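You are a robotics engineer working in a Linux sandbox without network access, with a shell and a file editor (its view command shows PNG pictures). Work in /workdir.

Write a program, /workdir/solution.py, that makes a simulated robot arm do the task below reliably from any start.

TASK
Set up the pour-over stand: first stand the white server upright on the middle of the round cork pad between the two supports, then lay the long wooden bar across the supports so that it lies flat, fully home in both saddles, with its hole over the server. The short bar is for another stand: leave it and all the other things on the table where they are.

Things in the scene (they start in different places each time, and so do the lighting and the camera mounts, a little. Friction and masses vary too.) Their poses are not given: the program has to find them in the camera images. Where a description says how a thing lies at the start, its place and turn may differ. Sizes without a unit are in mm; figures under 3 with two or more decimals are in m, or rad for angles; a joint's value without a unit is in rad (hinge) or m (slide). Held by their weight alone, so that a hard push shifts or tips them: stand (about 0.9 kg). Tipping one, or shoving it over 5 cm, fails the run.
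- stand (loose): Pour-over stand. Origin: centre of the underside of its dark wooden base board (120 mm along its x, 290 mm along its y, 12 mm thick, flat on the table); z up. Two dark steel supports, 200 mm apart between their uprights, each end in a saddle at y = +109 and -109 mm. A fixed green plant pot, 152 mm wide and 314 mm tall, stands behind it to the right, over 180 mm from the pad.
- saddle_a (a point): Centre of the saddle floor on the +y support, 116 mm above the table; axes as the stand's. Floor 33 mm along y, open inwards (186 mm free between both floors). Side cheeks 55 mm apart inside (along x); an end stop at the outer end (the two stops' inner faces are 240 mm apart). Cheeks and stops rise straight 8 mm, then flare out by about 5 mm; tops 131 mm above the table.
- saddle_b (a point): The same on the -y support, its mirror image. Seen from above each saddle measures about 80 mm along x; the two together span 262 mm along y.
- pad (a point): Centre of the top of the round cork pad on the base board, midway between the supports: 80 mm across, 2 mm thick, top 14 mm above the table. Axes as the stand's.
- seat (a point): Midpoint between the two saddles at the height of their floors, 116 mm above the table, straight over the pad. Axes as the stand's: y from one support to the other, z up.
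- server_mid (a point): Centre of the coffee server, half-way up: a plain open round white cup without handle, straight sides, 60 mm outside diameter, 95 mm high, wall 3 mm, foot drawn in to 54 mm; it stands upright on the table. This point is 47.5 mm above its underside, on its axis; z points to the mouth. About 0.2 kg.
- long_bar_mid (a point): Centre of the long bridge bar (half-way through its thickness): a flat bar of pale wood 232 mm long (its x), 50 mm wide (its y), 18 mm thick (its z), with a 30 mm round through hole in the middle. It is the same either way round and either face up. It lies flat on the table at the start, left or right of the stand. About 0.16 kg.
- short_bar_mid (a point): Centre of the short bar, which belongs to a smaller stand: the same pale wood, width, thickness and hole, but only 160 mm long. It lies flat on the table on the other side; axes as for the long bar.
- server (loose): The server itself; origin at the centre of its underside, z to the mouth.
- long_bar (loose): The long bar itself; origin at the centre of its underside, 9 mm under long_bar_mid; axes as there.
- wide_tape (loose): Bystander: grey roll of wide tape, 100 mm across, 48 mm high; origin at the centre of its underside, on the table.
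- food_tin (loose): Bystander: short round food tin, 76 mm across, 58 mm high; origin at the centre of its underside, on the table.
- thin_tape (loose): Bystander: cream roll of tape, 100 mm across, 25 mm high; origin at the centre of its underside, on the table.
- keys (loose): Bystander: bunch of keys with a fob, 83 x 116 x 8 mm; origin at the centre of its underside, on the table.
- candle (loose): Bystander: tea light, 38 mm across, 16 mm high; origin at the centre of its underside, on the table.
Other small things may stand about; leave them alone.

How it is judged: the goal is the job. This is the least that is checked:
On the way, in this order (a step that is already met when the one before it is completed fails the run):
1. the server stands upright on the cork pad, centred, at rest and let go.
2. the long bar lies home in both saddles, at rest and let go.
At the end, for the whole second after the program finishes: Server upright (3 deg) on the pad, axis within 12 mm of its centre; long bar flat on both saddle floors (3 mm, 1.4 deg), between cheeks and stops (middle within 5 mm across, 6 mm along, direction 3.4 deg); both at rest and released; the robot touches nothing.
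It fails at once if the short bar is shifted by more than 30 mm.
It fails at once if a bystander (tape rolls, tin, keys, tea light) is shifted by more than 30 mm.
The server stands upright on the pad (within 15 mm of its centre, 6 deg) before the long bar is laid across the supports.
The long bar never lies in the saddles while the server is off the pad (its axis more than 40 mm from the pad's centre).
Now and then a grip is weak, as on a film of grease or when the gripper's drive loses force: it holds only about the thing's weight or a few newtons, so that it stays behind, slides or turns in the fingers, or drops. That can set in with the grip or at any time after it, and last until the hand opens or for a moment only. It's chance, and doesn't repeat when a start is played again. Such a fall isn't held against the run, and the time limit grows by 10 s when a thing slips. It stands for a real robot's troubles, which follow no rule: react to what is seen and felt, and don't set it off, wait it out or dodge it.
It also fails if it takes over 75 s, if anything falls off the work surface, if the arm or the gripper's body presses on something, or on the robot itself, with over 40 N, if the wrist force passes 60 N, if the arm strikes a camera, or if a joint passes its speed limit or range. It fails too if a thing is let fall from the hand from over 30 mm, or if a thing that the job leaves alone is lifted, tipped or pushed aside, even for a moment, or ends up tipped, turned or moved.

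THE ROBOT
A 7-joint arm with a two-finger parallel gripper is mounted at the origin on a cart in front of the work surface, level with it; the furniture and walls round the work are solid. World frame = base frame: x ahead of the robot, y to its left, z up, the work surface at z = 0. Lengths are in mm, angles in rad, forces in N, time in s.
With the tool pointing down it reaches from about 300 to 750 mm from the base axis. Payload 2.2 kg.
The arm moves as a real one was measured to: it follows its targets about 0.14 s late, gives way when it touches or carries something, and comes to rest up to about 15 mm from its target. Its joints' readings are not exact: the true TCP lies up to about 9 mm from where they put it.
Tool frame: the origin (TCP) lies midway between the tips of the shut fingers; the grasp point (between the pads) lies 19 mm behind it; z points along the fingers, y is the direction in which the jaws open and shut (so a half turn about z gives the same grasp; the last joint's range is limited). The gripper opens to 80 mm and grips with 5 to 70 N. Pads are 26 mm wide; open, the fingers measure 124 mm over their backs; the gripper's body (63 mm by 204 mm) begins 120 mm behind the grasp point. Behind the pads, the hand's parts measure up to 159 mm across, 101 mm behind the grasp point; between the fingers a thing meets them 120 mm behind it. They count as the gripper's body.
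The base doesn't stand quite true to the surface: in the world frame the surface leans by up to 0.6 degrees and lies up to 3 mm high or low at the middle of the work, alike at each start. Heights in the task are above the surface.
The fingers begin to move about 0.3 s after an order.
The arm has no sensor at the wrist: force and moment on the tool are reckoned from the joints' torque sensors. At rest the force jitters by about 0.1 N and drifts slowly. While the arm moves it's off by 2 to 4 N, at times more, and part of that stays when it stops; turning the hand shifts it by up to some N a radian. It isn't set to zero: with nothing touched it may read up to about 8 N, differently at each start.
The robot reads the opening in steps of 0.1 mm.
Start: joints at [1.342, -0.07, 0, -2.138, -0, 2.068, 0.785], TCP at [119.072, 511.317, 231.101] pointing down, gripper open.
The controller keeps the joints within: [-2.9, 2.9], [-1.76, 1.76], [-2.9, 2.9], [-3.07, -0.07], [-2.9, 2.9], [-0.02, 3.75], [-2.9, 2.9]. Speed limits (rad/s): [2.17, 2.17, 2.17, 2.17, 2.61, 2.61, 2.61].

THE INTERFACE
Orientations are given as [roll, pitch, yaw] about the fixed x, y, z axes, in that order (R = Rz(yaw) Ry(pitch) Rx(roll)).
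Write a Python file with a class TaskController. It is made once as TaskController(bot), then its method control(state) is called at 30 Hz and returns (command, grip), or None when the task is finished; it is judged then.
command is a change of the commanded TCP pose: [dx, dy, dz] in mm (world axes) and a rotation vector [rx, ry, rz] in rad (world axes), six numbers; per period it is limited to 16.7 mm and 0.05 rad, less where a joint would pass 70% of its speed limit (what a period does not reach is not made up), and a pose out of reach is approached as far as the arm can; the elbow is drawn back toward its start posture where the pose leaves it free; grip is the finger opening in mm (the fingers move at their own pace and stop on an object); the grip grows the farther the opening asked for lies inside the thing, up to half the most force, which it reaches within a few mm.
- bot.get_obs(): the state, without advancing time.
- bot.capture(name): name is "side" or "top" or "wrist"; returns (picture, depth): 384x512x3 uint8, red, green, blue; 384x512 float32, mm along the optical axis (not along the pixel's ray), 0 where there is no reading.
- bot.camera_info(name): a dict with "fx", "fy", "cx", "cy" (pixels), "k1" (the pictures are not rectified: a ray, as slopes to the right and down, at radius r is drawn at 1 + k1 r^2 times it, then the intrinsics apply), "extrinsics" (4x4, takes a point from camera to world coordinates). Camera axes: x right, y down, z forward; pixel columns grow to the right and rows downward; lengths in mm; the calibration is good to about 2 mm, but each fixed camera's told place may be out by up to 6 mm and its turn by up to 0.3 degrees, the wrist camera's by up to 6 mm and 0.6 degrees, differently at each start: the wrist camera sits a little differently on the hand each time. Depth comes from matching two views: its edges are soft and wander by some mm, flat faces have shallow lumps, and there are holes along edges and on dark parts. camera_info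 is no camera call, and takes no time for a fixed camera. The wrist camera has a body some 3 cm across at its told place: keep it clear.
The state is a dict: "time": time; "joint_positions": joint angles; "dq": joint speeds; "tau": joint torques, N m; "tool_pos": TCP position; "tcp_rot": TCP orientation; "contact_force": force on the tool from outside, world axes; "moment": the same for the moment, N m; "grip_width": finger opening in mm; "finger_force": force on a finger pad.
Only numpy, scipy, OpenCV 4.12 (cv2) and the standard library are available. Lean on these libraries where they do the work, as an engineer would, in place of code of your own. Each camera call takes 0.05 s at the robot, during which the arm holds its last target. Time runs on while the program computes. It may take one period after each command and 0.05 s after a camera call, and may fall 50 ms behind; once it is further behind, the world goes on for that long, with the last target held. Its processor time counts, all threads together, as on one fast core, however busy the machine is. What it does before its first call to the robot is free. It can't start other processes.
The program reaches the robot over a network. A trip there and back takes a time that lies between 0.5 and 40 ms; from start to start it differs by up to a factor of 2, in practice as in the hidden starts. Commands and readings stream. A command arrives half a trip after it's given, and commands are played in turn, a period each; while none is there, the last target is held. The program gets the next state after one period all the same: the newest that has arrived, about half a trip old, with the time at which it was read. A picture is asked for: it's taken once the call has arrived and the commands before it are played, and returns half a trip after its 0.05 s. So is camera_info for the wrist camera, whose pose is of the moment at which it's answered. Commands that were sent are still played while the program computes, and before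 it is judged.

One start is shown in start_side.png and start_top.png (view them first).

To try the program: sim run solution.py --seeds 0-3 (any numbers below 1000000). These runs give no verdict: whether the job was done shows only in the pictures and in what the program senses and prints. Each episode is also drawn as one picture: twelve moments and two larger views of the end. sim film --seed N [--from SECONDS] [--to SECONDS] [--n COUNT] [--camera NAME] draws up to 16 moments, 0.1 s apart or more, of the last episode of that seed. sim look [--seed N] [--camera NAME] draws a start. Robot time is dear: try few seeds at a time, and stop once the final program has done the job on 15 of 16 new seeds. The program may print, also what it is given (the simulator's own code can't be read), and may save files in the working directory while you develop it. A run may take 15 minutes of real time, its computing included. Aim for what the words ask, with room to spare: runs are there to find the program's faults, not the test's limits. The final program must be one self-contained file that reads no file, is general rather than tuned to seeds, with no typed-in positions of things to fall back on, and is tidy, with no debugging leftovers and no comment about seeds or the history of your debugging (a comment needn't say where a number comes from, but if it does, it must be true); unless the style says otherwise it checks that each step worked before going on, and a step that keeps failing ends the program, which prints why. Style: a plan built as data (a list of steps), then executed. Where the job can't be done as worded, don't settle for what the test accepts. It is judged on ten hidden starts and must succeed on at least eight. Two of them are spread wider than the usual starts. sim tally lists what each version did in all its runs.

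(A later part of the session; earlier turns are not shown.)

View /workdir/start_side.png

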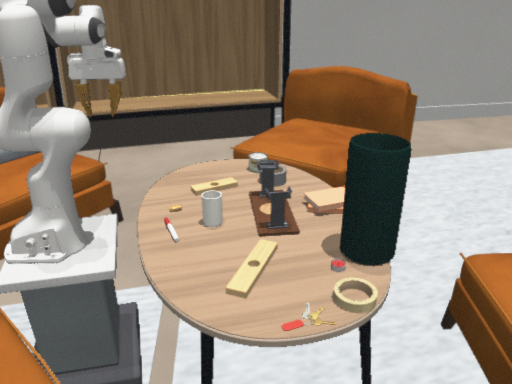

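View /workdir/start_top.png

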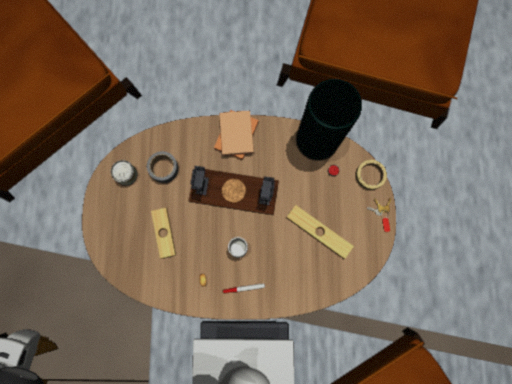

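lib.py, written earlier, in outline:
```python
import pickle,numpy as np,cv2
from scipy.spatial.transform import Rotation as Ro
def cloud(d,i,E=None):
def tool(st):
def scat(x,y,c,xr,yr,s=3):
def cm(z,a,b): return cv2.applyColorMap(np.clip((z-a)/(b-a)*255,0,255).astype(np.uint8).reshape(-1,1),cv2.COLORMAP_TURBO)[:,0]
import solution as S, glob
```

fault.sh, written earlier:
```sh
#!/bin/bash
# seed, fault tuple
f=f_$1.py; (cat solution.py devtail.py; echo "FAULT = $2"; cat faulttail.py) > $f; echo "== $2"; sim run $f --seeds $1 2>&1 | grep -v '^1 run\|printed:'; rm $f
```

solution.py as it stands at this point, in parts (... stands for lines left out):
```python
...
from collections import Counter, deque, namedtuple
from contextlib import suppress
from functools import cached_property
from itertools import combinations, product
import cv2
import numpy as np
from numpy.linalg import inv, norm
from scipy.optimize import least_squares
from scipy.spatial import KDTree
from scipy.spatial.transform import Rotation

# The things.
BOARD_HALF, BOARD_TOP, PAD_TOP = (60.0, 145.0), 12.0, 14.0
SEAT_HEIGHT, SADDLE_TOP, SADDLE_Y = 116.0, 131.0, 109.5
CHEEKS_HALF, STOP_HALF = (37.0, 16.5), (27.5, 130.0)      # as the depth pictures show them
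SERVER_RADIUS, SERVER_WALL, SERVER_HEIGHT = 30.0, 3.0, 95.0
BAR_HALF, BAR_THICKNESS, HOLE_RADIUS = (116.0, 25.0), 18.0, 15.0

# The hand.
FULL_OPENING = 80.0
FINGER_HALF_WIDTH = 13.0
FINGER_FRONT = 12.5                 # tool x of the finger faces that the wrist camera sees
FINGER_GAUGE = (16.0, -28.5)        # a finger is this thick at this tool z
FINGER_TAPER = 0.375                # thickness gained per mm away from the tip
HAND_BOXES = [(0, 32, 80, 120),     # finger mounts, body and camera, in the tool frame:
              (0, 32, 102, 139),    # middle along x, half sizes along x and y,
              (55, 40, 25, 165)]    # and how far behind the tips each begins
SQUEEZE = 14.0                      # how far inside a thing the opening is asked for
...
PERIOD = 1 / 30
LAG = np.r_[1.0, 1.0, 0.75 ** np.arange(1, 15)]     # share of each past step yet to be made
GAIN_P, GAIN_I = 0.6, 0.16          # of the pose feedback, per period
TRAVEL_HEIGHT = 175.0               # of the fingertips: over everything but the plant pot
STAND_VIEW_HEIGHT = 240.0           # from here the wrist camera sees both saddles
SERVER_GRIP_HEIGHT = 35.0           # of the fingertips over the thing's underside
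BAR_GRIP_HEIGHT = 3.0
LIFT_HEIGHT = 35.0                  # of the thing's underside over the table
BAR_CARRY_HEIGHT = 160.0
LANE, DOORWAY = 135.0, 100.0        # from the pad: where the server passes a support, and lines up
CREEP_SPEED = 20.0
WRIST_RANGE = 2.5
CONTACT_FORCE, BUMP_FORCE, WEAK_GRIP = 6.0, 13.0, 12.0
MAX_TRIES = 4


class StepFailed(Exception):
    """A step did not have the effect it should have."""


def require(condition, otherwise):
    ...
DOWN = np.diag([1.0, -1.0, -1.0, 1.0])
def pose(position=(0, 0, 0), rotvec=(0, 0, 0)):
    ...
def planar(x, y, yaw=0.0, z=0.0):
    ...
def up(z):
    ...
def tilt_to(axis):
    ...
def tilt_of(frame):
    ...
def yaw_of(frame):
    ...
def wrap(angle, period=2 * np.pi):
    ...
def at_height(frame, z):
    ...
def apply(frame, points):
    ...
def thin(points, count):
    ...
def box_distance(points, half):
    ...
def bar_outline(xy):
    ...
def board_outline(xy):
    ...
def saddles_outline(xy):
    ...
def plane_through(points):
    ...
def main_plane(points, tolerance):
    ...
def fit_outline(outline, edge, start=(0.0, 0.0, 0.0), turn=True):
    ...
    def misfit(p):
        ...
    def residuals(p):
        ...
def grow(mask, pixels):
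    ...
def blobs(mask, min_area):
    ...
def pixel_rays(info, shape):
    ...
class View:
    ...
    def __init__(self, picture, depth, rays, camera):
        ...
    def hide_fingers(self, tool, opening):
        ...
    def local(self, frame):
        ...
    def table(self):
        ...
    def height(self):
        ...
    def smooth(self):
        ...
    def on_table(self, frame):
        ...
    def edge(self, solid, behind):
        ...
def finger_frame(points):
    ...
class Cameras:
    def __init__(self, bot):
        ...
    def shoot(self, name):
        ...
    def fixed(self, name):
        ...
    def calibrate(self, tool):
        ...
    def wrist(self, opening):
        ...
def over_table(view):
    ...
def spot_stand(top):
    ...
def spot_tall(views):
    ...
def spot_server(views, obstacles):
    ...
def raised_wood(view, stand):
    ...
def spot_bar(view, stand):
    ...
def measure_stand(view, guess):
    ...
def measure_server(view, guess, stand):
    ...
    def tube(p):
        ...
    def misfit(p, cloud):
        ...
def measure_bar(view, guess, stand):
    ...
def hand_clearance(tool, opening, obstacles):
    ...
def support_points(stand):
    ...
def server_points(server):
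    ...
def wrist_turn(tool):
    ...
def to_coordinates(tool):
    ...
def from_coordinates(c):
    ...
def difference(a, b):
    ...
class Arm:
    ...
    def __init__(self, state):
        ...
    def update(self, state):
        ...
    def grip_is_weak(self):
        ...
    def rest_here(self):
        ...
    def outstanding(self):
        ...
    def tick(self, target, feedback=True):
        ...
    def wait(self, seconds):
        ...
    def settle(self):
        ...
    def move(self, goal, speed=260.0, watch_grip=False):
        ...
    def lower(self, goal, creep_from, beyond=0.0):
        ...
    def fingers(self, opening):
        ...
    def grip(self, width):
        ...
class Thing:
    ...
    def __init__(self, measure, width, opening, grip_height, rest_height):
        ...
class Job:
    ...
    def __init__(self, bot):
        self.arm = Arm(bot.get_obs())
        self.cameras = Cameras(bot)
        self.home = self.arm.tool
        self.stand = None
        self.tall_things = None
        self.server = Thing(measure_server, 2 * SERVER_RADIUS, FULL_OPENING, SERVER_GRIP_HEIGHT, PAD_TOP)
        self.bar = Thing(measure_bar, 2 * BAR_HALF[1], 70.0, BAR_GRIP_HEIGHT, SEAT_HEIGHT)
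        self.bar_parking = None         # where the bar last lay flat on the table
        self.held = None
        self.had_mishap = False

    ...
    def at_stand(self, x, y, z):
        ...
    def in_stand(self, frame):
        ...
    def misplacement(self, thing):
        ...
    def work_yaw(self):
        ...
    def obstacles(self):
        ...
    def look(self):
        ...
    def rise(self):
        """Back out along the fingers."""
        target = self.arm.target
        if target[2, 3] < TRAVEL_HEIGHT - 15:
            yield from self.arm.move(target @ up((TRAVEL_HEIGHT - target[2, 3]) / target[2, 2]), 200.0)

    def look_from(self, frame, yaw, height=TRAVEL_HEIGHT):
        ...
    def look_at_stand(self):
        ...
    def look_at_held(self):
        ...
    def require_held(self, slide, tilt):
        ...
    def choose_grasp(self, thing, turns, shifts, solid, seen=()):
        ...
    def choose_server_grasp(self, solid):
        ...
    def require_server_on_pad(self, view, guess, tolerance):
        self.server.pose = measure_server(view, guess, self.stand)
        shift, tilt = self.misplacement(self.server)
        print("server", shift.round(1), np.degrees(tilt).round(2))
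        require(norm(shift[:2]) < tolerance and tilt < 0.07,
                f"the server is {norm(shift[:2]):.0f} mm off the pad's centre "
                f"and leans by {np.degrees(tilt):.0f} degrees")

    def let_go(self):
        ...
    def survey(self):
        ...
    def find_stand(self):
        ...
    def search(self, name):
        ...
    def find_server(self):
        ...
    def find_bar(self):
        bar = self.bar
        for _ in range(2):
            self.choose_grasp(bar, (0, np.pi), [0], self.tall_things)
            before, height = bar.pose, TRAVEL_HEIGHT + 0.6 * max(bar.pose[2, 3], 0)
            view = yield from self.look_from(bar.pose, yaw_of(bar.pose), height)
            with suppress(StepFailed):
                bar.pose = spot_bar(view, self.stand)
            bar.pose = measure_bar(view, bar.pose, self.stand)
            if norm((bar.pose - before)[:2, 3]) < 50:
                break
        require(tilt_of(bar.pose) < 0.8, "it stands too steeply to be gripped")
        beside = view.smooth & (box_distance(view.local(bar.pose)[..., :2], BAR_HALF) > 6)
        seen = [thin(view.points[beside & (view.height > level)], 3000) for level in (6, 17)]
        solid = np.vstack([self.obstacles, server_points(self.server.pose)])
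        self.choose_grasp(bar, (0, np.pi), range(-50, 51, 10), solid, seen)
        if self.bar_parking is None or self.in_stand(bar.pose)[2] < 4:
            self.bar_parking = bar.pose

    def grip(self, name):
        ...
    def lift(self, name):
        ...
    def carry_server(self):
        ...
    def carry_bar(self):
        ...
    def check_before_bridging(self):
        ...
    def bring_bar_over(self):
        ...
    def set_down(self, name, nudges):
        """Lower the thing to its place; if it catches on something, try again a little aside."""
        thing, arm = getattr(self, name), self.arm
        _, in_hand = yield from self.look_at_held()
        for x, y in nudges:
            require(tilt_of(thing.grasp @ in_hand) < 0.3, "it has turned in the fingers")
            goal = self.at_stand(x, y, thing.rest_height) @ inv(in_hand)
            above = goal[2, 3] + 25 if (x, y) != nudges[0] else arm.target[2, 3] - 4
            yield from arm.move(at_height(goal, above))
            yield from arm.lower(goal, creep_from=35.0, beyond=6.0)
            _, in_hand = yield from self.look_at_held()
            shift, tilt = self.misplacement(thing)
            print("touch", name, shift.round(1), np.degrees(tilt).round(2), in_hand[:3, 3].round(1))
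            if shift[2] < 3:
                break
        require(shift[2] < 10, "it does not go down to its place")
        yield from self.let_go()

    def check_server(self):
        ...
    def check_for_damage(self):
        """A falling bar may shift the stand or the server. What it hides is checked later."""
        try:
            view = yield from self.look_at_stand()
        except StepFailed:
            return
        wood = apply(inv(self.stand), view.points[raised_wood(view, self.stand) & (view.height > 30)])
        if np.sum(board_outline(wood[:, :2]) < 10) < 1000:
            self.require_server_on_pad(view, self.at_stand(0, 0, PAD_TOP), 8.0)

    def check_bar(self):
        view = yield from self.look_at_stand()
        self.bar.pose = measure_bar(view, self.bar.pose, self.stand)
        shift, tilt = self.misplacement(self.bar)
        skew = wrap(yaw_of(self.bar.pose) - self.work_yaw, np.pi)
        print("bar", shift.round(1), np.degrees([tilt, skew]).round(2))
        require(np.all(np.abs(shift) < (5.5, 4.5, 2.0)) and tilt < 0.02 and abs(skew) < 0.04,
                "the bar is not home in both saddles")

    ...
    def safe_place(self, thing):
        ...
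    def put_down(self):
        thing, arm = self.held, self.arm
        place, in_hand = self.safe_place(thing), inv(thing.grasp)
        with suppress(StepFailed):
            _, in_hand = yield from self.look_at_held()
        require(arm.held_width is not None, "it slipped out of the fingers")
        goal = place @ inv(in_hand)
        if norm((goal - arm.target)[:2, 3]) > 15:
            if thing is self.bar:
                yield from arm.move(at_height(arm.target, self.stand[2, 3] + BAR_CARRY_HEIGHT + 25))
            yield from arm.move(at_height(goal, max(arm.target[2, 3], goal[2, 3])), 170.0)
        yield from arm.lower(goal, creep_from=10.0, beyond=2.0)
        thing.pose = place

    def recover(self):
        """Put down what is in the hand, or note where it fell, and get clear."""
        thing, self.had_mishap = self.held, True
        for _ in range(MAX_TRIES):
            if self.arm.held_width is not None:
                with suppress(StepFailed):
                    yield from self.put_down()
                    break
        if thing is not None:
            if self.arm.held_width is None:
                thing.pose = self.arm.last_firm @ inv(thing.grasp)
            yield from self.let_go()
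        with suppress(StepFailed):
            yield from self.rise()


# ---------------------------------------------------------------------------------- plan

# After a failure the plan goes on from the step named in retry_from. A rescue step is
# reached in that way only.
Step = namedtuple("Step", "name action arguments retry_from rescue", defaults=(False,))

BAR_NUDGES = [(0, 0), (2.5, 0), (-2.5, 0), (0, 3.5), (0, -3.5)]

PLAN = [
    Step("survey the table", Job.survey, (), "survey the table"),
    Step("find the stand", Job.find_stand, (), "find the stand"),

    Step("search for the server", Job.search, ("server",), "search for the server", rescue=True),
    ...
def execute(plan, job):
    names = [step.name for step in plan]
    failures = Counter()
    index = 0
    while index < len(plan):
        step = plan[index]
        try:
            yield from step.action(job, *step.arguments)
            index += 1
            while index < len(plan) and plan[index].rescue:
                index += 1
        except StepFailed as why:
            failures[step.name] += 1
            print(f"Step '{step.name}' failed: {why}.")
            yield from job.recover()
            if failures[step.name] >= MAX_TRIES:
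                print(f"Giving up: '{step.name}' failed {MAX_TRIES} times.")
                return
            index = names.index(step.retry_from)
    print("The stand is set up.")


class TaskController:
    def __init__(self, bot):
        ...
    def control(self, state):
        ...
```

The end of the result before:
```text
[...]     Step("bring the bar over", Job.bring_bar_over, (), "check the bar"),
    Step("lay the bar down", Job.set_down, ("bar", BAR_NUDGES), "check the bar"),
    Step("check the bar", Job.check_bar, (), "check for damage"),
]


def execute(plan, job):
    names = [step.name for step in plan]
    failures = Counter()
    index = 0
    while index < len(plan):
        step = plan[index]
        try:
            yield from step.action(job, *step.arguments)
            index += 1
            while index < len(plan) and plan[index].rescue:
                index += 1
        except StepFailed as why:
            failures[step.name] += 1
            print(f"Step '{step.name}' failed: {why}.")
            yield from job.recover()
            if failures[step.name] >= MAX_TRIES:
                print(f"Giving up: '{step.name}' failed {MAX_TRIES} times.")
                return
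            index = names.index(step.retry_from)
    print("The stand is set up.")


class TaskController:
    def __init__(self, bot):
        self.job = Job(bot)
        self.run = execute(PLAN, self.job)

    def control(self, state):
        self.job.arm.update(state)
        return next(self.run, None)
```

```bash
cd /workdir; python3 - <<'E'
s=open('solution.py').read()
def rep(a,b):
    global s
    assert s.count(a)==1,a
    s=s.replace(a,b)
rep('''        print("server", shift.round(1), np.degrees(tilt).round(2))
''','')
rep('''            shift, tilt = self.misplacement(thing)
            print("touch", name, shift.round(1), np.degrees(tilt).round(2), in_hand[:3, 3].round(1))
            if shift[2] < 3:
                break
        require(shift[2] < 10,''','''            too_high = self.misplacement(thing)[0][2]
            if too_high < 3:
                break
        require(too_high < 10,''')
rep('''        require(norm(shift[:2]) < tolerance and tilt < 0.07,
                f"the server is {norm(shift[:2]):.0f} mm off the pad's centre "
                f"and leans by {np.degrees(tilt):.0f} degrees")
''','''        finding = (f"the server is {norm(shift[:2]):.1f} mm off the pad's centre "
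                   f"and leans by {np.degrees(tilt):.1f} degrees")
        require(norm(shift[:2]) < tolerance and tilt < 0.07, finding)
        print(f"In place: {finding}.")
''')
rep('''        print("bar", shift.round(1), np.degrees([tilt, skew]).round(2))
        require(np.all(np.abs(shift) < (5.5, 4.5, 2.0)) and tilt < 0.02 and abs(skew) < 0.04,
                "the bar is not home in both saddles")
''','''        finding = (f"the bar is off its seat by {shift[0]:.1f} mm along, {shift[1]:.1f} mm across "
                   f"and {shift[2]:.1f} mm in height, and tilts by {np.degrees(tilt):.1f} degrees")
        seated = np.all(np.abs(shift) < (5.5, 4.5, 2.0))
        require(seated and tilt < 0.02 and abs(skew) < 0.04, finding)
        print(f"In place: {finding}.")
''')
rep('''        beside = view.smooth & (box''','''        beside = view.smooth & (view.height < 150) & (box''')
rep('''        beside = view.smooth & (view.height < 150) & (box_distance(view.local(bar.pose)[..., :2], BAR_HALF) > 6)
''','''        off_bar = box_distance(view.local(bar.pose)[..., :2], BAR_HALF) > 6
        beside = view.smooth & off_bar & (view.height < 150)
''')
rep('''        require(arm.held_width is not None, "it slipped out of the fingers")
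        goal = place''','''        if arm.held_width is None:
            return
        goal = place''')
rep('''                    yield from self.put_down()
                    break
        if thing is not None:''','''                    yield from self.put_down()
                    break
        else:
            require(self.arm.held_width is None, "what is in the hand cannot be put down")
        if thing is not None:''')
rep('''            yield from job.recover()
            if failures[step.name] >= MAX_TRIES:
                print(f"Giving up: '{step.name}' failed {MAX_TRIES} times.")
                return
''','''            try:
                yield from job.recover()
                require(failures[step.name] < MAX_TRIES, f"'{step.name}' keeps failing")
            except StepFailed as final:
                print(f"Giving up: {final}.")
                return
''')
rep('''        self.server = Thing(measure_server, 2 * SERVER_RADIUS, FULL_OPENING, SERVER_GRIP_HEIGHT, PAD_TOP)
''','''        self.server = Thing(measure_server, 2 * SERVER_RADIUS, FULL_OPENING, SERVER_GRIP_HEIGHT,
                            PAD_TOP)
''')
rep('''            yield from self.arm.move(target @ up((TRAVEL_HEIGHT - target[2, 3]) / target[2, 2]), 200.0)
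''','''            along_fingers = (TRAVEL_HEIGHT - target[2, 3]) / target[2, 2]
            yield from self.arm.move(target @ up(along_fingers), 200.0)
''')
rep('''        wood = apply(inv(self.stand), view.points[raised_wood(view, self.stand) & (view.height > 30)])
        if np.sum(board_outline(wood[:, :2]) < 10) < 1000:''','''        wood = view.local(self.stand)[view.valid & view.wood & (view.height > 30)]
        if np.sum(board_outline(wood[:, :2]) < 10) < 1000:''')
rep('''                yield from arm.move(at_height(arm.target, self.stand[2, 3] + BAR_CARRY_HEIGHT + 25))
''','''                clear = self.stand[2, 3] + BAR_CARRY_HEIGHT + 25
                yield from arm.move(at_height(arm.target, clear))
''')
rep("SEAT_HEIGHT, SADDLE_TOP, SADDLE_Y = 116.0, 131.0, 109.5","SEAT_HEIGHT, SADDLE_Y = 116.0, 109.5")
rep('''CREEP_SPEED = 20.0
WRIST_RANGE = 2.5
CONTACT_FORCE, BUMP_FORCE, WEAK_GRIP = 6.0, 13.0, 12.0
MAX_TRIES = 4''','''CREEP_SPEED = 20.0                  # mm/s, for the last stretch before a contact
WRIST_RANGE = 2.5                   # rad that a grasp may ask of the last joint
CONTACT_FORCE, BUMP_FORCE = 6.0, 13.0       # N on the tool
WEAK_GRIP = 12.0                    # N on a finger
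MAX_TRIES = 4                       # of any one step''')
rep("BAR_NUDGES = [(0, 0), (2.5, 0), (-2.5, 0), (0, 3.5), (0, -3.5)]","BAR_NUDGES = [(0, 0), (2.5, 0), (-2.5, 0), (0, 3.5), (0, -3.5)]     # in the stand's x and y")
open('solution.py','w').write(s)
from lib import *
W=[];G=[]
for f in sorted(glob.glob('r/*.pkl'))[11:]:
    V=views(f);s=S.spot_stand(V[1]);s=S.measure_stand(V[3],s)
    for v in V[3:]:
        if v.name!='wrist':continue
        w=v.st['grip_width'];L=v.local(v.tool);c=cv2.blur(v.im,(3,3)).astype(float)+.1;r,g,b=cv2.split(c)
        if 44<w<50:
            m=v.valid&(abs(L[...,1])<18)&(abs(L[...,0])>22)&(abs(L[...,0])<90)&(abs(L[...,2]+13)<6)
            if m.sum()>500: W.append([v.wood[m].mean(),np.percentile((g/r)[m],5),np.percentile((b/g)[m],95),np.percentile(g[m],5)])
        if 55<w<60:
            m=v.valid&(abs(np.hypot(L[...,0],L[...,1])-28.5)<3)&(L[...,2]<0)&(L[...,2]>-52)
            if m.sum()>500: G.append([v.grey[m].mean(),np.percentile((b/r)[m],10),np.percentile(abs(g-r)[m]/g[m],90),np.percentile(g[m],5)])
for A in W,G: print(len(A),np.min(A,0),np.max(A,0))
E
awk 'length>102{print FILENAME": "FNR}' solution.py; sim run solution.py --seeds 100-107
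```

```text
128 [ 0.98  0.78  0.71 60.1 ] [  1.     0.85   0.79 132.1 ]
113 [ 1.    0.86  0.01 64.1 ] [  1.     1.01   0.08 132.1 ]
seed 100: ran (33.97 s, 0.3 s of it while the program computed)
  peaks (forces smoothed over 0.04 s; joint_speed as a share of its limit): {'wrist_N': 3.86, 'joint_speed': 0.66}
  printed:
    In place: the server is 0.9 mm off the pad's centre and leans by 1.0 degrees.
    In place: the bar is off its seat by -0.0 mm along, -1.8 mm across and 0.0 mm in height, and tilts by 0.2 degrees.
    The stand is set up.
seed 101: ran (33.69 s, 0.21 s of it while the program computed)
  peaks (forces smoothed over 0.04 s; joint_speed as a share of its limit): {'wrist_N': 3.98, 'joint_speed': 0.45}
  printed:
    In place: the server is 1.1 mm off the pad's centre and leans by 0.9 degrees.
    In place: the bar is off its seat by -1.0 mm along, -1.1 mm across and 0.2 mm in height, and tilts by 0.2 degrees.
    The stand is set up.
seed 102: ran (39.47 s, 0.37 s of it while the program computed)
  peaks (forces smoothed over 0.04 s; joint_speed as a share of its limit): {'wrist_N': 4.96, 'joint_speed': 0.65}
  printed:
    In place: the server is 0.8 mm off the pad's centre and leans by 1.4 degrees.
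    Step 'lift the bar' failed: it slipped out of the fingers.
    In place: the server is 1.1 mm off the pad's centre and leans by 0.3 degrees.
    In place: the bar is off its seat by -1.0 mm along, -1.1 mm across and -0.1 mm in height, and tilts by 0.1 degrees.
    The stand is set up.
seed 103: ran (33.69 s, 0.3 s of it while the program computed)
  peaks (forces smoothed over 0.04 s; joint_speed as a share of its limit): {'wrist_N': 5.82, 'joint_speed': 0.61}
  printed:
    In place: the server is 2.5 mm off the pad's centre and leans by 0.7 degrees.
    In place: the bar is off its seat by -2.8 mm along, -1.3 mm across and 0.1 mm in height, and tilts by 0.2 degrees.
    The stand is set up.
seed 104: ran (32.97 s, 0.27 s of it while the program computed)
  peaks (forces smoothed over 0.04 s; joint_speed as a share of its limit): {'wrist_N': 8.13, 'joint_speed': 0.65}
  printed:
    In place: the server is 1.3 mm off the pad's centre and leans by 0.5 degrees.
    In place: the bar is off its seat by -0.2 mm along, -2.3 mm across and 0.1 mm in height, and tilts by 0.1 degrees.
    The stand is set up.
seed 105: ran (34.85 s, 0.15 s of it while the program computed)
  peaks (forces smoothed over 0.04 s; joint_speed as a share of its limit): {'wrist_N': 6.07, 'joint_speed': 0.54}
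  printed:
    In place: the server is 1.8 mm off the pad's centre and leans by 0.8 degrees.
    In place: the bar is off its seat by -1.1 mm along, -1.7 mm across and -0.7 mm in height, and tilts by 0.1 degrees.
    The stand is set up.
seed 106: ran (32.44 s, 0.28 s of it while the program computed)
  peaks (forces smoothed over 0.04 s; joint_speed as a share of its limit): {'wrist_N': 7.71, 'joint_speed': 0.64}
  printed:
    In place: the server is 1.4 mm off the pad's centre and leans by 0.6 degrees.
    In place: the bar is off its seat by -1.1 mm along, -1.1 mm across and 0.3 mm in height, and tilts by 0.1 degrees.
    The stand is set up.
seed 107: ran (42.14 s, 0.26 s of it while the program computed)
  peaks (forces smoothed over 0.04 s; joint_speed as a share of its limit): {'wrist_N': 4.97, 'joint_speed': 0.51}
  printed:
    In place: the server is 1.3 mm off the pad's centre and leans by 0.7 degrees.
    Step 'lift the bar' failed: it slipped out of the fingers.
    In place: the server is 0.3 mm off the pad's centre and leans by 0.4 degrees.
    In place: the bar is off its seat by -0.5 mm along, -1.3 mm across and -0.3 mm in height, and tilts by 0.0 degrees.
    The stand is set up.
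seed 100 drawn, picture: /workdir/pics/film_70_100.png
seed 101 drawn, picture: /workdir/pics/film_70_101.png
seed 102 drawn, picture: /workdir/pics/film_70_102.png
seed 103 drawn, picture: /workdir/pics/film_70_103.png
seed 104 drawn, picture: /workdir/pics/film_70_104.png
seed 105 drawn, picture: /workdir/pics/film_70_105.png
seed 106 drawn, picture: /workdir/pics/film_70_106.png
seed 107 drawn, picture: /workdir/pics/film_70_107.png
8 run
```

```bash
cd /workdir; sim film --seed 102 --from 20.4 --to 24 --n 12 --camera wrist; sim film --seed 107 --from 21 --to 25.4 --n 12 --camera wrist
```

```text
picture: /workdir/pics/part_1_102.png
picture: /workdir/pics/part_2_107.png
```

View /workdir/pics/part_1_102.png

View /workdir/pics/part_2_107.png

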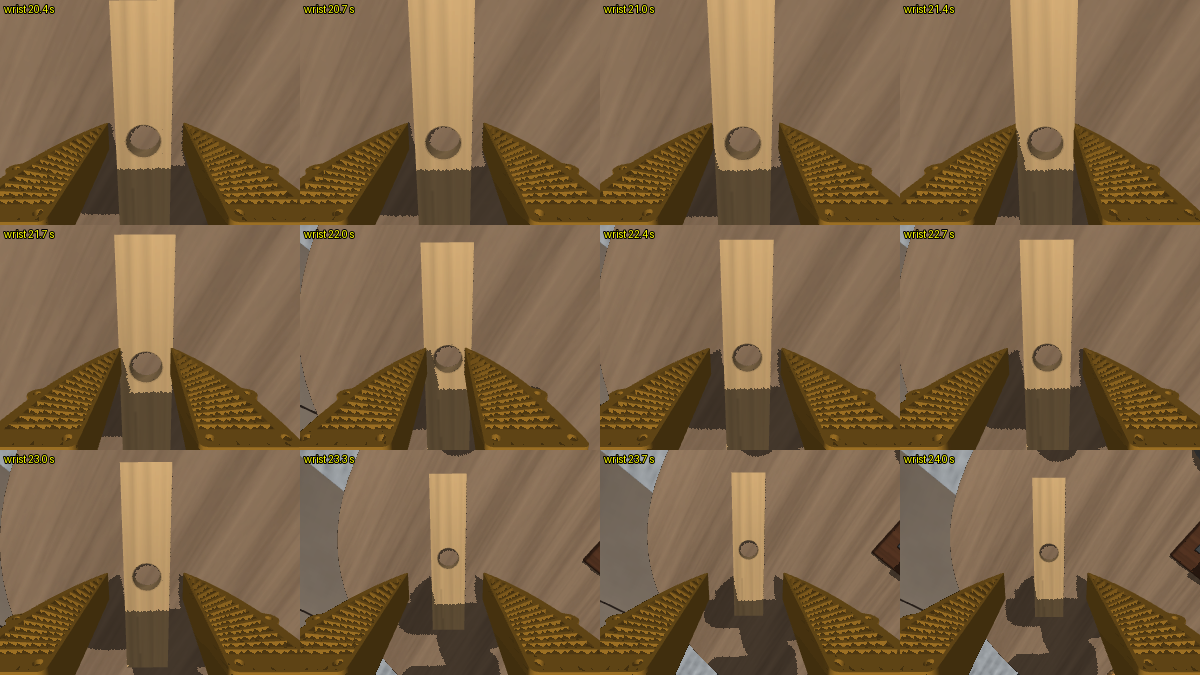

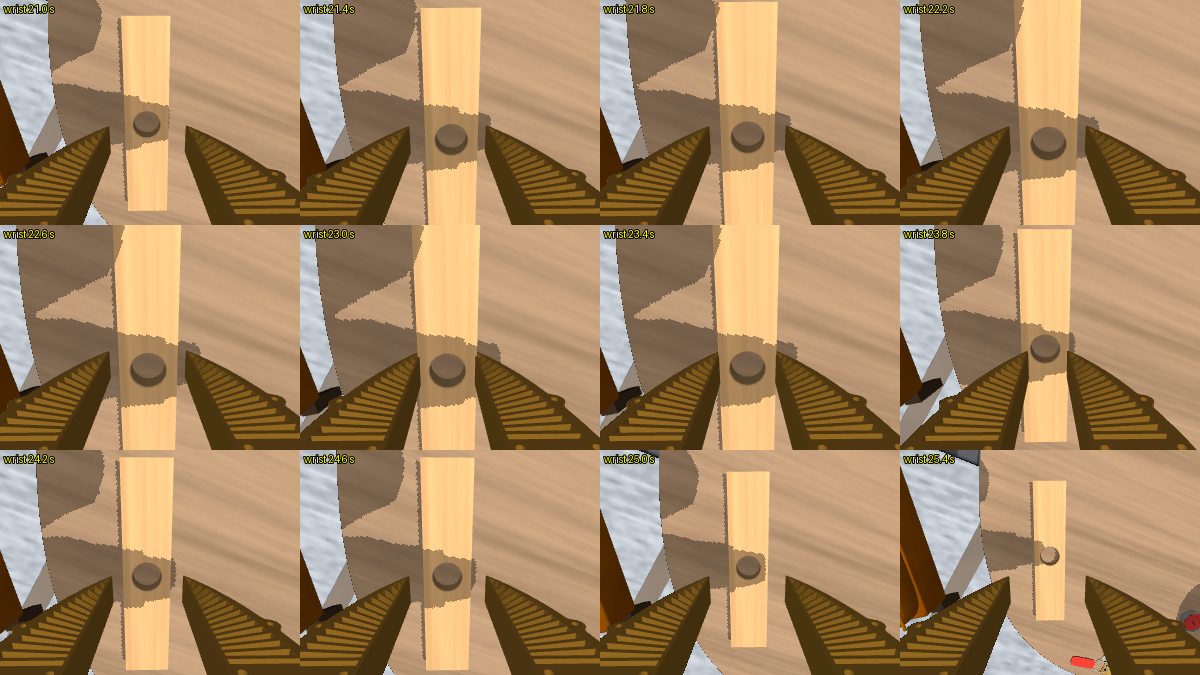

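```bash
cd /workdir; sim run solution.py --seeds 108-115 | grep -v printed; cp pics/film_70_10[0-7].png /tmp/; sim run solution.py --seeds 102,107 | grep -v printed; python3 - <<'E'
import cv2,glob,numpy as np
fs=[sorted(glob.glob(f'pics/film_*_{s}.png'))[0] for s in range(100,116)]
t=[cv2.resize(cv2.imread(f)[675:,130:470],(255,338)) for f in fs]
cv2.imwrite('m.png',np.vstack([np.hstack(t[:8]),np.hstack(t[8:])]))
a=[]
for f in fs:
    im=cv2.imread(f);a.append(np.hstack([im[70:200,90:250],im[520:650,990:1150]]))
cv2.imwrite('m2.png',cv2.resize(np.vstack([np.hstack(a[i*4:i*4+4]) for i in range(4)]),None,fx=1.55,fy=1.55,interpolation=cv2.INTER_CUBIC))
E
```

View /workdir/m.png

View /workdir/m2.png

```text
seed 108: ran (34.55 s, 0.23 s of it while the program computed)
  peaks (forces smoothed over 0.04 s; joint_speed as a share of its limit): {'wrist_N': 5.64, 'joint_speed': 0.51}
    In place: the server is 0.7 mm off the pad's centre and leans by 0.8 degrees.
    In place: the bar is off its seat by -1.7 mm along, -1.3 mm across and 0.1 mm in height, and tilts by 0.1 degrees.
    The stand is set up.
seed 109: ran (41.03 s, 0.17 s of it while the program computed)
  peaks (forces smoothed over 0.04 s; joint_speed as a share of its limit): {'wrist_N': 4.95, 'joint_speed': 0.66}
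    Step 'lift the server' failed: it has slipped in the fingers.
    In place: the server is 1.2 mm off the pad's centre and leans by 0.7 degrees.
    In place: the server is 0.8 mm off the pad's centre and leans by 0.4 degrees.
    In place: the bar is off its seat by -0.6 mm along, -2.1 mm across and -0.2 mm in height, and tilts by 0.1 degrees.
    The stand is set up.
seed 110: ran (35.05 s, 0.25 s of it while the program computed)
  peaks (forces smoothed over 0.04 s; joint_speed as a share of its limit): {'wrist_N': 5.43, 'joint_speed': 0.46}
    In place: the server is 1.5 mm off the pad's centre and leans by 0.8 degrees.
    In place: the bar is off its seat by -0.8 mm along, -0.9 mm across and -0.3 mm in height, and tilts by 0.1 degrees.
    The stand is set up.
seed 111: ran (35.08 s, 0.27 s of it while the program computed)
  peaks (forces smoothed over 0.04 s; joint_speed as a share of its limit): {'wrist_N': 6.33, 'joint_speed': 0.53}
    In place: the server is 1.0 mm off the pad's centre and leans by 0.5 degrees.
    In place: the bar is off its seat by -0.6 mm along, -1.5 mm across and -0.3 mm in height, and tilts by 0.1 degrees.
    The stand is set up.
seed 112: ran (34.88 s, 0.28 s of it while the program computed)
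  peaks (forces smoothed over 0.04 s; joint_speed as a share of its limit): {'wrist_N': 5.89, 'joint_speed': 0.54}
    In place: the server is 1.0 mm off the pad's centre and leans by 0.9 degrees.
    In place: the bar is off its seat by -0.1 mm along, -2.1 mm across and 0.1 mm in height, and tilts by 0.0 degrees.
    The stand is set up.
seed 113: ran (36.49 s, 0.22 s of it while the program computed)
  peaks (forces smoothed over 0.04 s; joint_speed as a share of its limit): {'wrist_N': 6.36, 'joint_speed': 0.42}
    In place: the server is 2.8 mm off the pad's centre and leans by 0.4 degrees.
    In place: the bar is off its seat by -1.0 mm along, -1.5 mm across and 0.4 mm in height, and tilts by 0.1 degrees.
    The stand is set up.
seed 114: ran (33.33 s, 0.15 s of it while the program computed)
  peaks (forces smoothed over 0.04 s; joint_speed as a share of its limit): {'wrist_N': 5.72, 'joint_speed': 0.59}
    In place: the server is 2.5 mm off the pad's centre and leans by 1.1 degrees.
    In place: the bar is off its seat by -1.4 mm along, -1.0 mm across and -0.3 mm in height, and tilts by 0.0 degrees.
    The stand is set up.
seed 115: ran (35.32 s, 0.18 s of it while the program computed)
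  peaks (forces smoothed over 0.04 s; joint_speed as a share of its limit): {'wrist_N': 6.19, 'joint_speed': 0.46}
    In place: the server is 0.6 mm off the pad's centre and leans by 0.8 degrees.
    In place: the bar is off its seat by -0.4 mm along, -1.0 mm across and -0.0 mm in height, and tilts by 0.0 degrees.
    The stand is set up.
seed 108 drawn, picture: /workdir/pics/film_78_108.png
seed 109 drawn, picture: /workdir/pics/film_78_109.png
seed 110 drawn, picture: /workdir/pics/film_78_110.png
seed 111 drawn, picture: /workdir/pics/film_78_111.png
seed 112 drawn, picture: /workdir/pics/film_78_112.png
seed 113 drawn, picture: /workdir/pics/film_78_113.png
seed 114 drawn, picture: /workdir/pics/film_78_114.png
seed 115 drawn, picture: /workdir/pics/film_78_115.png
8 run
seed 102: ran (33.86 s, 0.26 s of it while the program computed)
  peaks (forces smoothed over 0.04 s; joint_speed as a share of its limit): {'wrist_N': 5.26, 'joint_speed': 0.64}
    In place: the server is 1.0 mm off the pad's centre and leans by 1.5 degrees.
    In place: the bar is off its seat by -1.0 mm along, -0.7 mm across and -0.1 mm in height, and tilts by 0.0 degrees.
    The stand is set up.
seed 107: ran (35.68 s, 0.23 s of it while the program computed)
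  peaks (forces smoothed over 0.04 s; joint_speed as a share of its limit): {'wrist_N': 6.25, 'joint_speed': 0.51}
    In place: the server is 1.3 mm off the pad's centre and leans by 0.6 degrees.
    In place: the bar is off its seat by 0.0 mm along, -1.3 mm across and -0.3 mm in height, and tilts by 0.1 degrees.
    The stand is set up.
seed 102 drawn, picture: /workdir/pics/film_80_102.png
seed 107 drawn, picture: /workdir/pics/film_80_107.png
2 run
```

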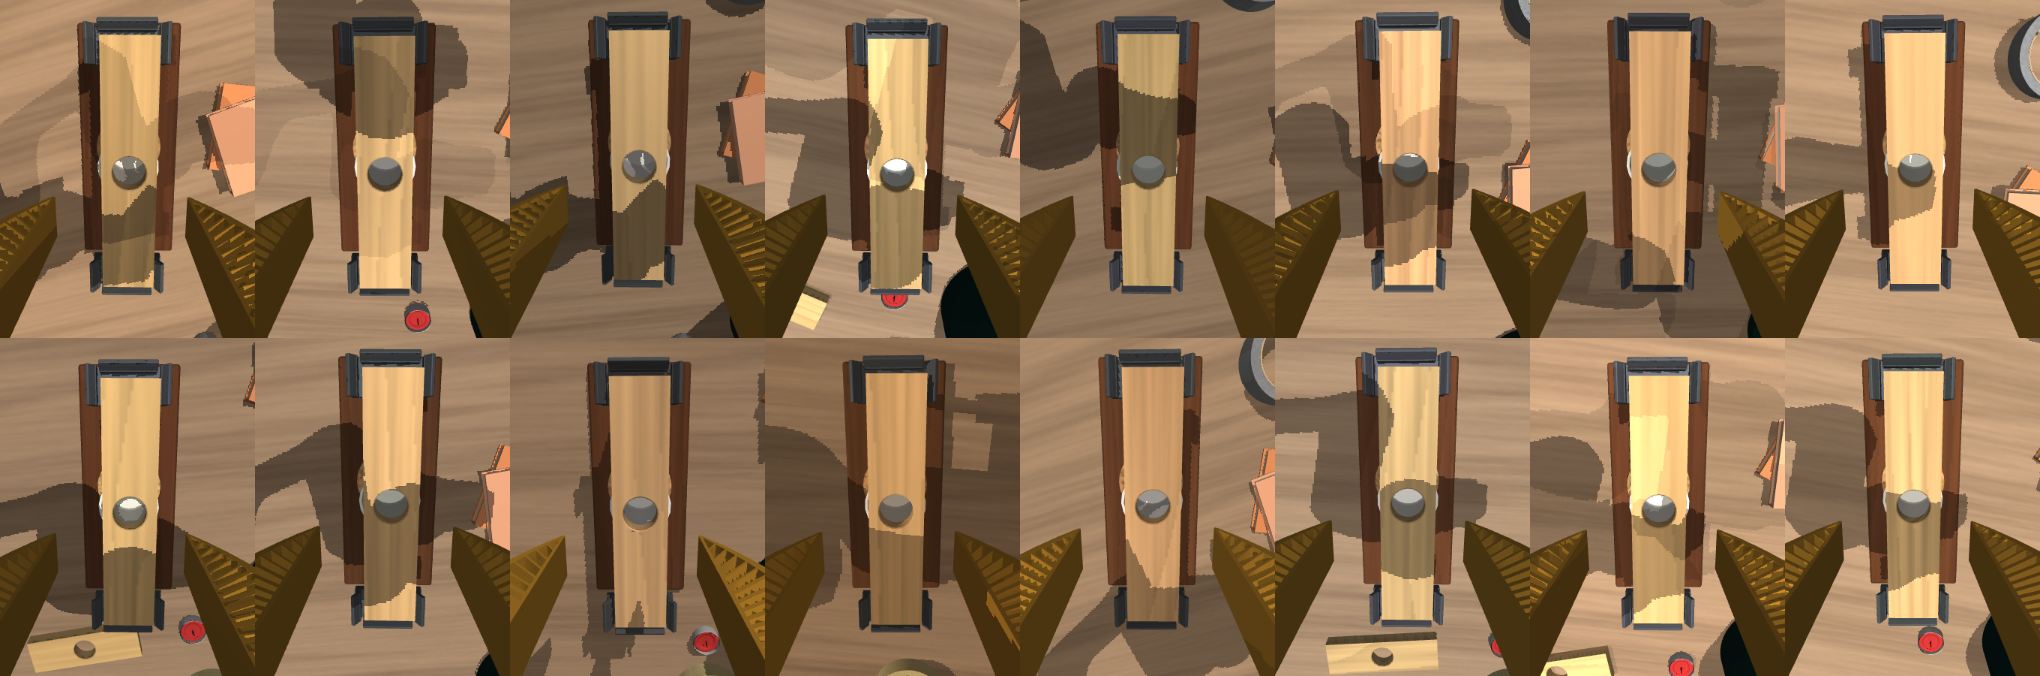

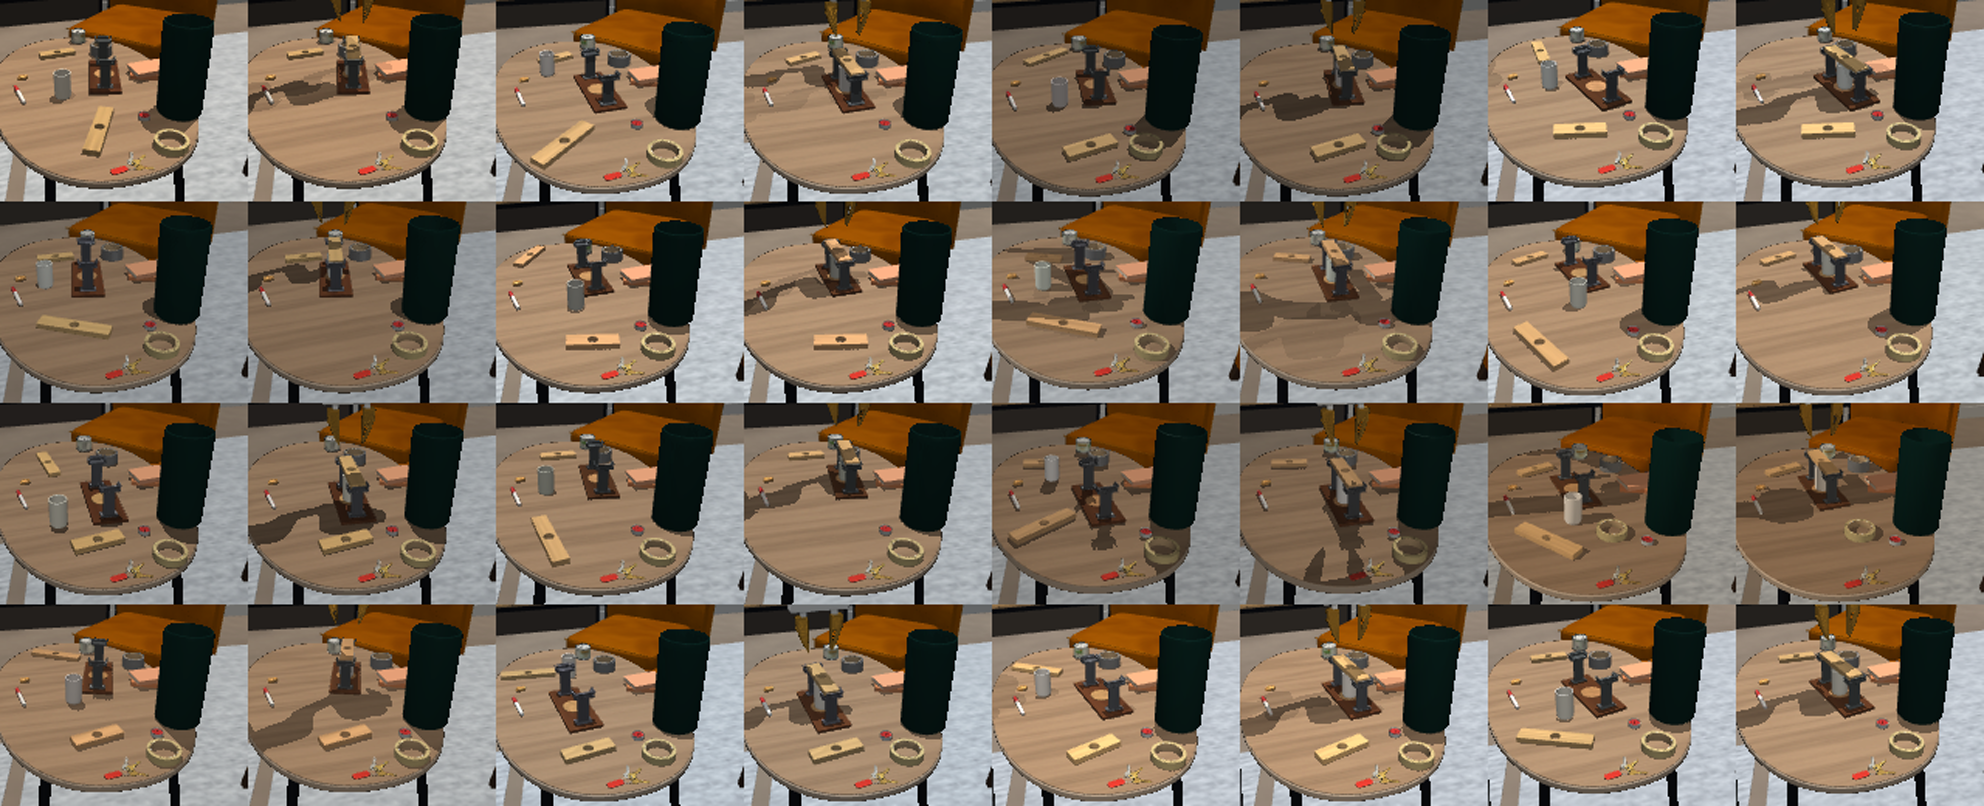

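```bash
cd /workdir; mkdir -p devtools; mv an*.py lib.py off.py tr.py sh.py probe.py snap.py dev.py *tail.py fault.sh m.png m2.png d r s devtools/; rm -rf __pycache__; ls; sim tally | tail -45; grep -n -i 'seed\|debug\|open(' solution.py; grep -n 'print(' solution.py
```

```text
devtools
pics
solution.py
start_side.png
start_top.png
versions 1-14: 48 runs
version 15, f_24.py: 1 runs, on seeds 24; peak wrist force 7 N, highest fall 18 mm, largest shift of a thing to be left alone 0 mm
version 16, dev.py: 4 runs, on seeds 25-28; peak wrist force 8 N, highest fall 0 mm, largest shift of a thing to be left alone 0 mm
version 17, f_20.py: 1 runs, on seeds 20; peak wrist force 5 N, highest fall 117 mm, largest shift of a thing to be left alone 0 mm
version 18, dev.py: 1 runs, on seeds 29; peak wrist force 6 N, highest fall 106 mm, largest shift of a thing to be left alone 0 mm
version 19, dev.py: 1 runs, on seeds 30; peak wrist force 5 N, highest fall 105 mm, largest shift of a thing to be left alone 0 mm
version 20, dev.py: 1 runs, on seeds 31; peak wrist force 6 N, highest fall 16 mm, largest shift of a thing to be left alone 0 mm
version 21, dev.py: 1 runs, on seeds 32; peak wrist force 4 N, highest fall 31 mm, largest shift of a thing to be left alone 0 mm
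version 22, dev.py: 1 runs, on seeds 35; peak wrist force 60 N, highest fall 32 mm, largest shift of a thing to be left alone 41 mm
version 23, dev.py: 1 runs, on seeds 20; peak wrist force 6 N, highest fall 0 mm, largest shift of a thing to be left alone 0 mm
version 24, f_20.py: 1 runs, on seeds 20; peak wrist force 6 N, highest fall 121 mm, largest shift of a thing to be left alone 0 mm
version 25, dev.py: 1 runs, on seeds 36; peak wrist force 6 N, highest fall 27 mm, largest shift of a thing to be left alone 0 mm
version 26, solution.py as it stands: 18 runs, on seeds 100-115; peak wrist force 8 N, highest fall 0 mm, largest shift of a thing to be left alone 0 mm
738:        print(f"In place: {finding}.")
887:        print(f"In place: {finding}.")
986:            print(f"Step '{step.name}' failed: {why}.")
991:                print(f"Giving up: {final}.")
994:    print("The stand is set up.")
```

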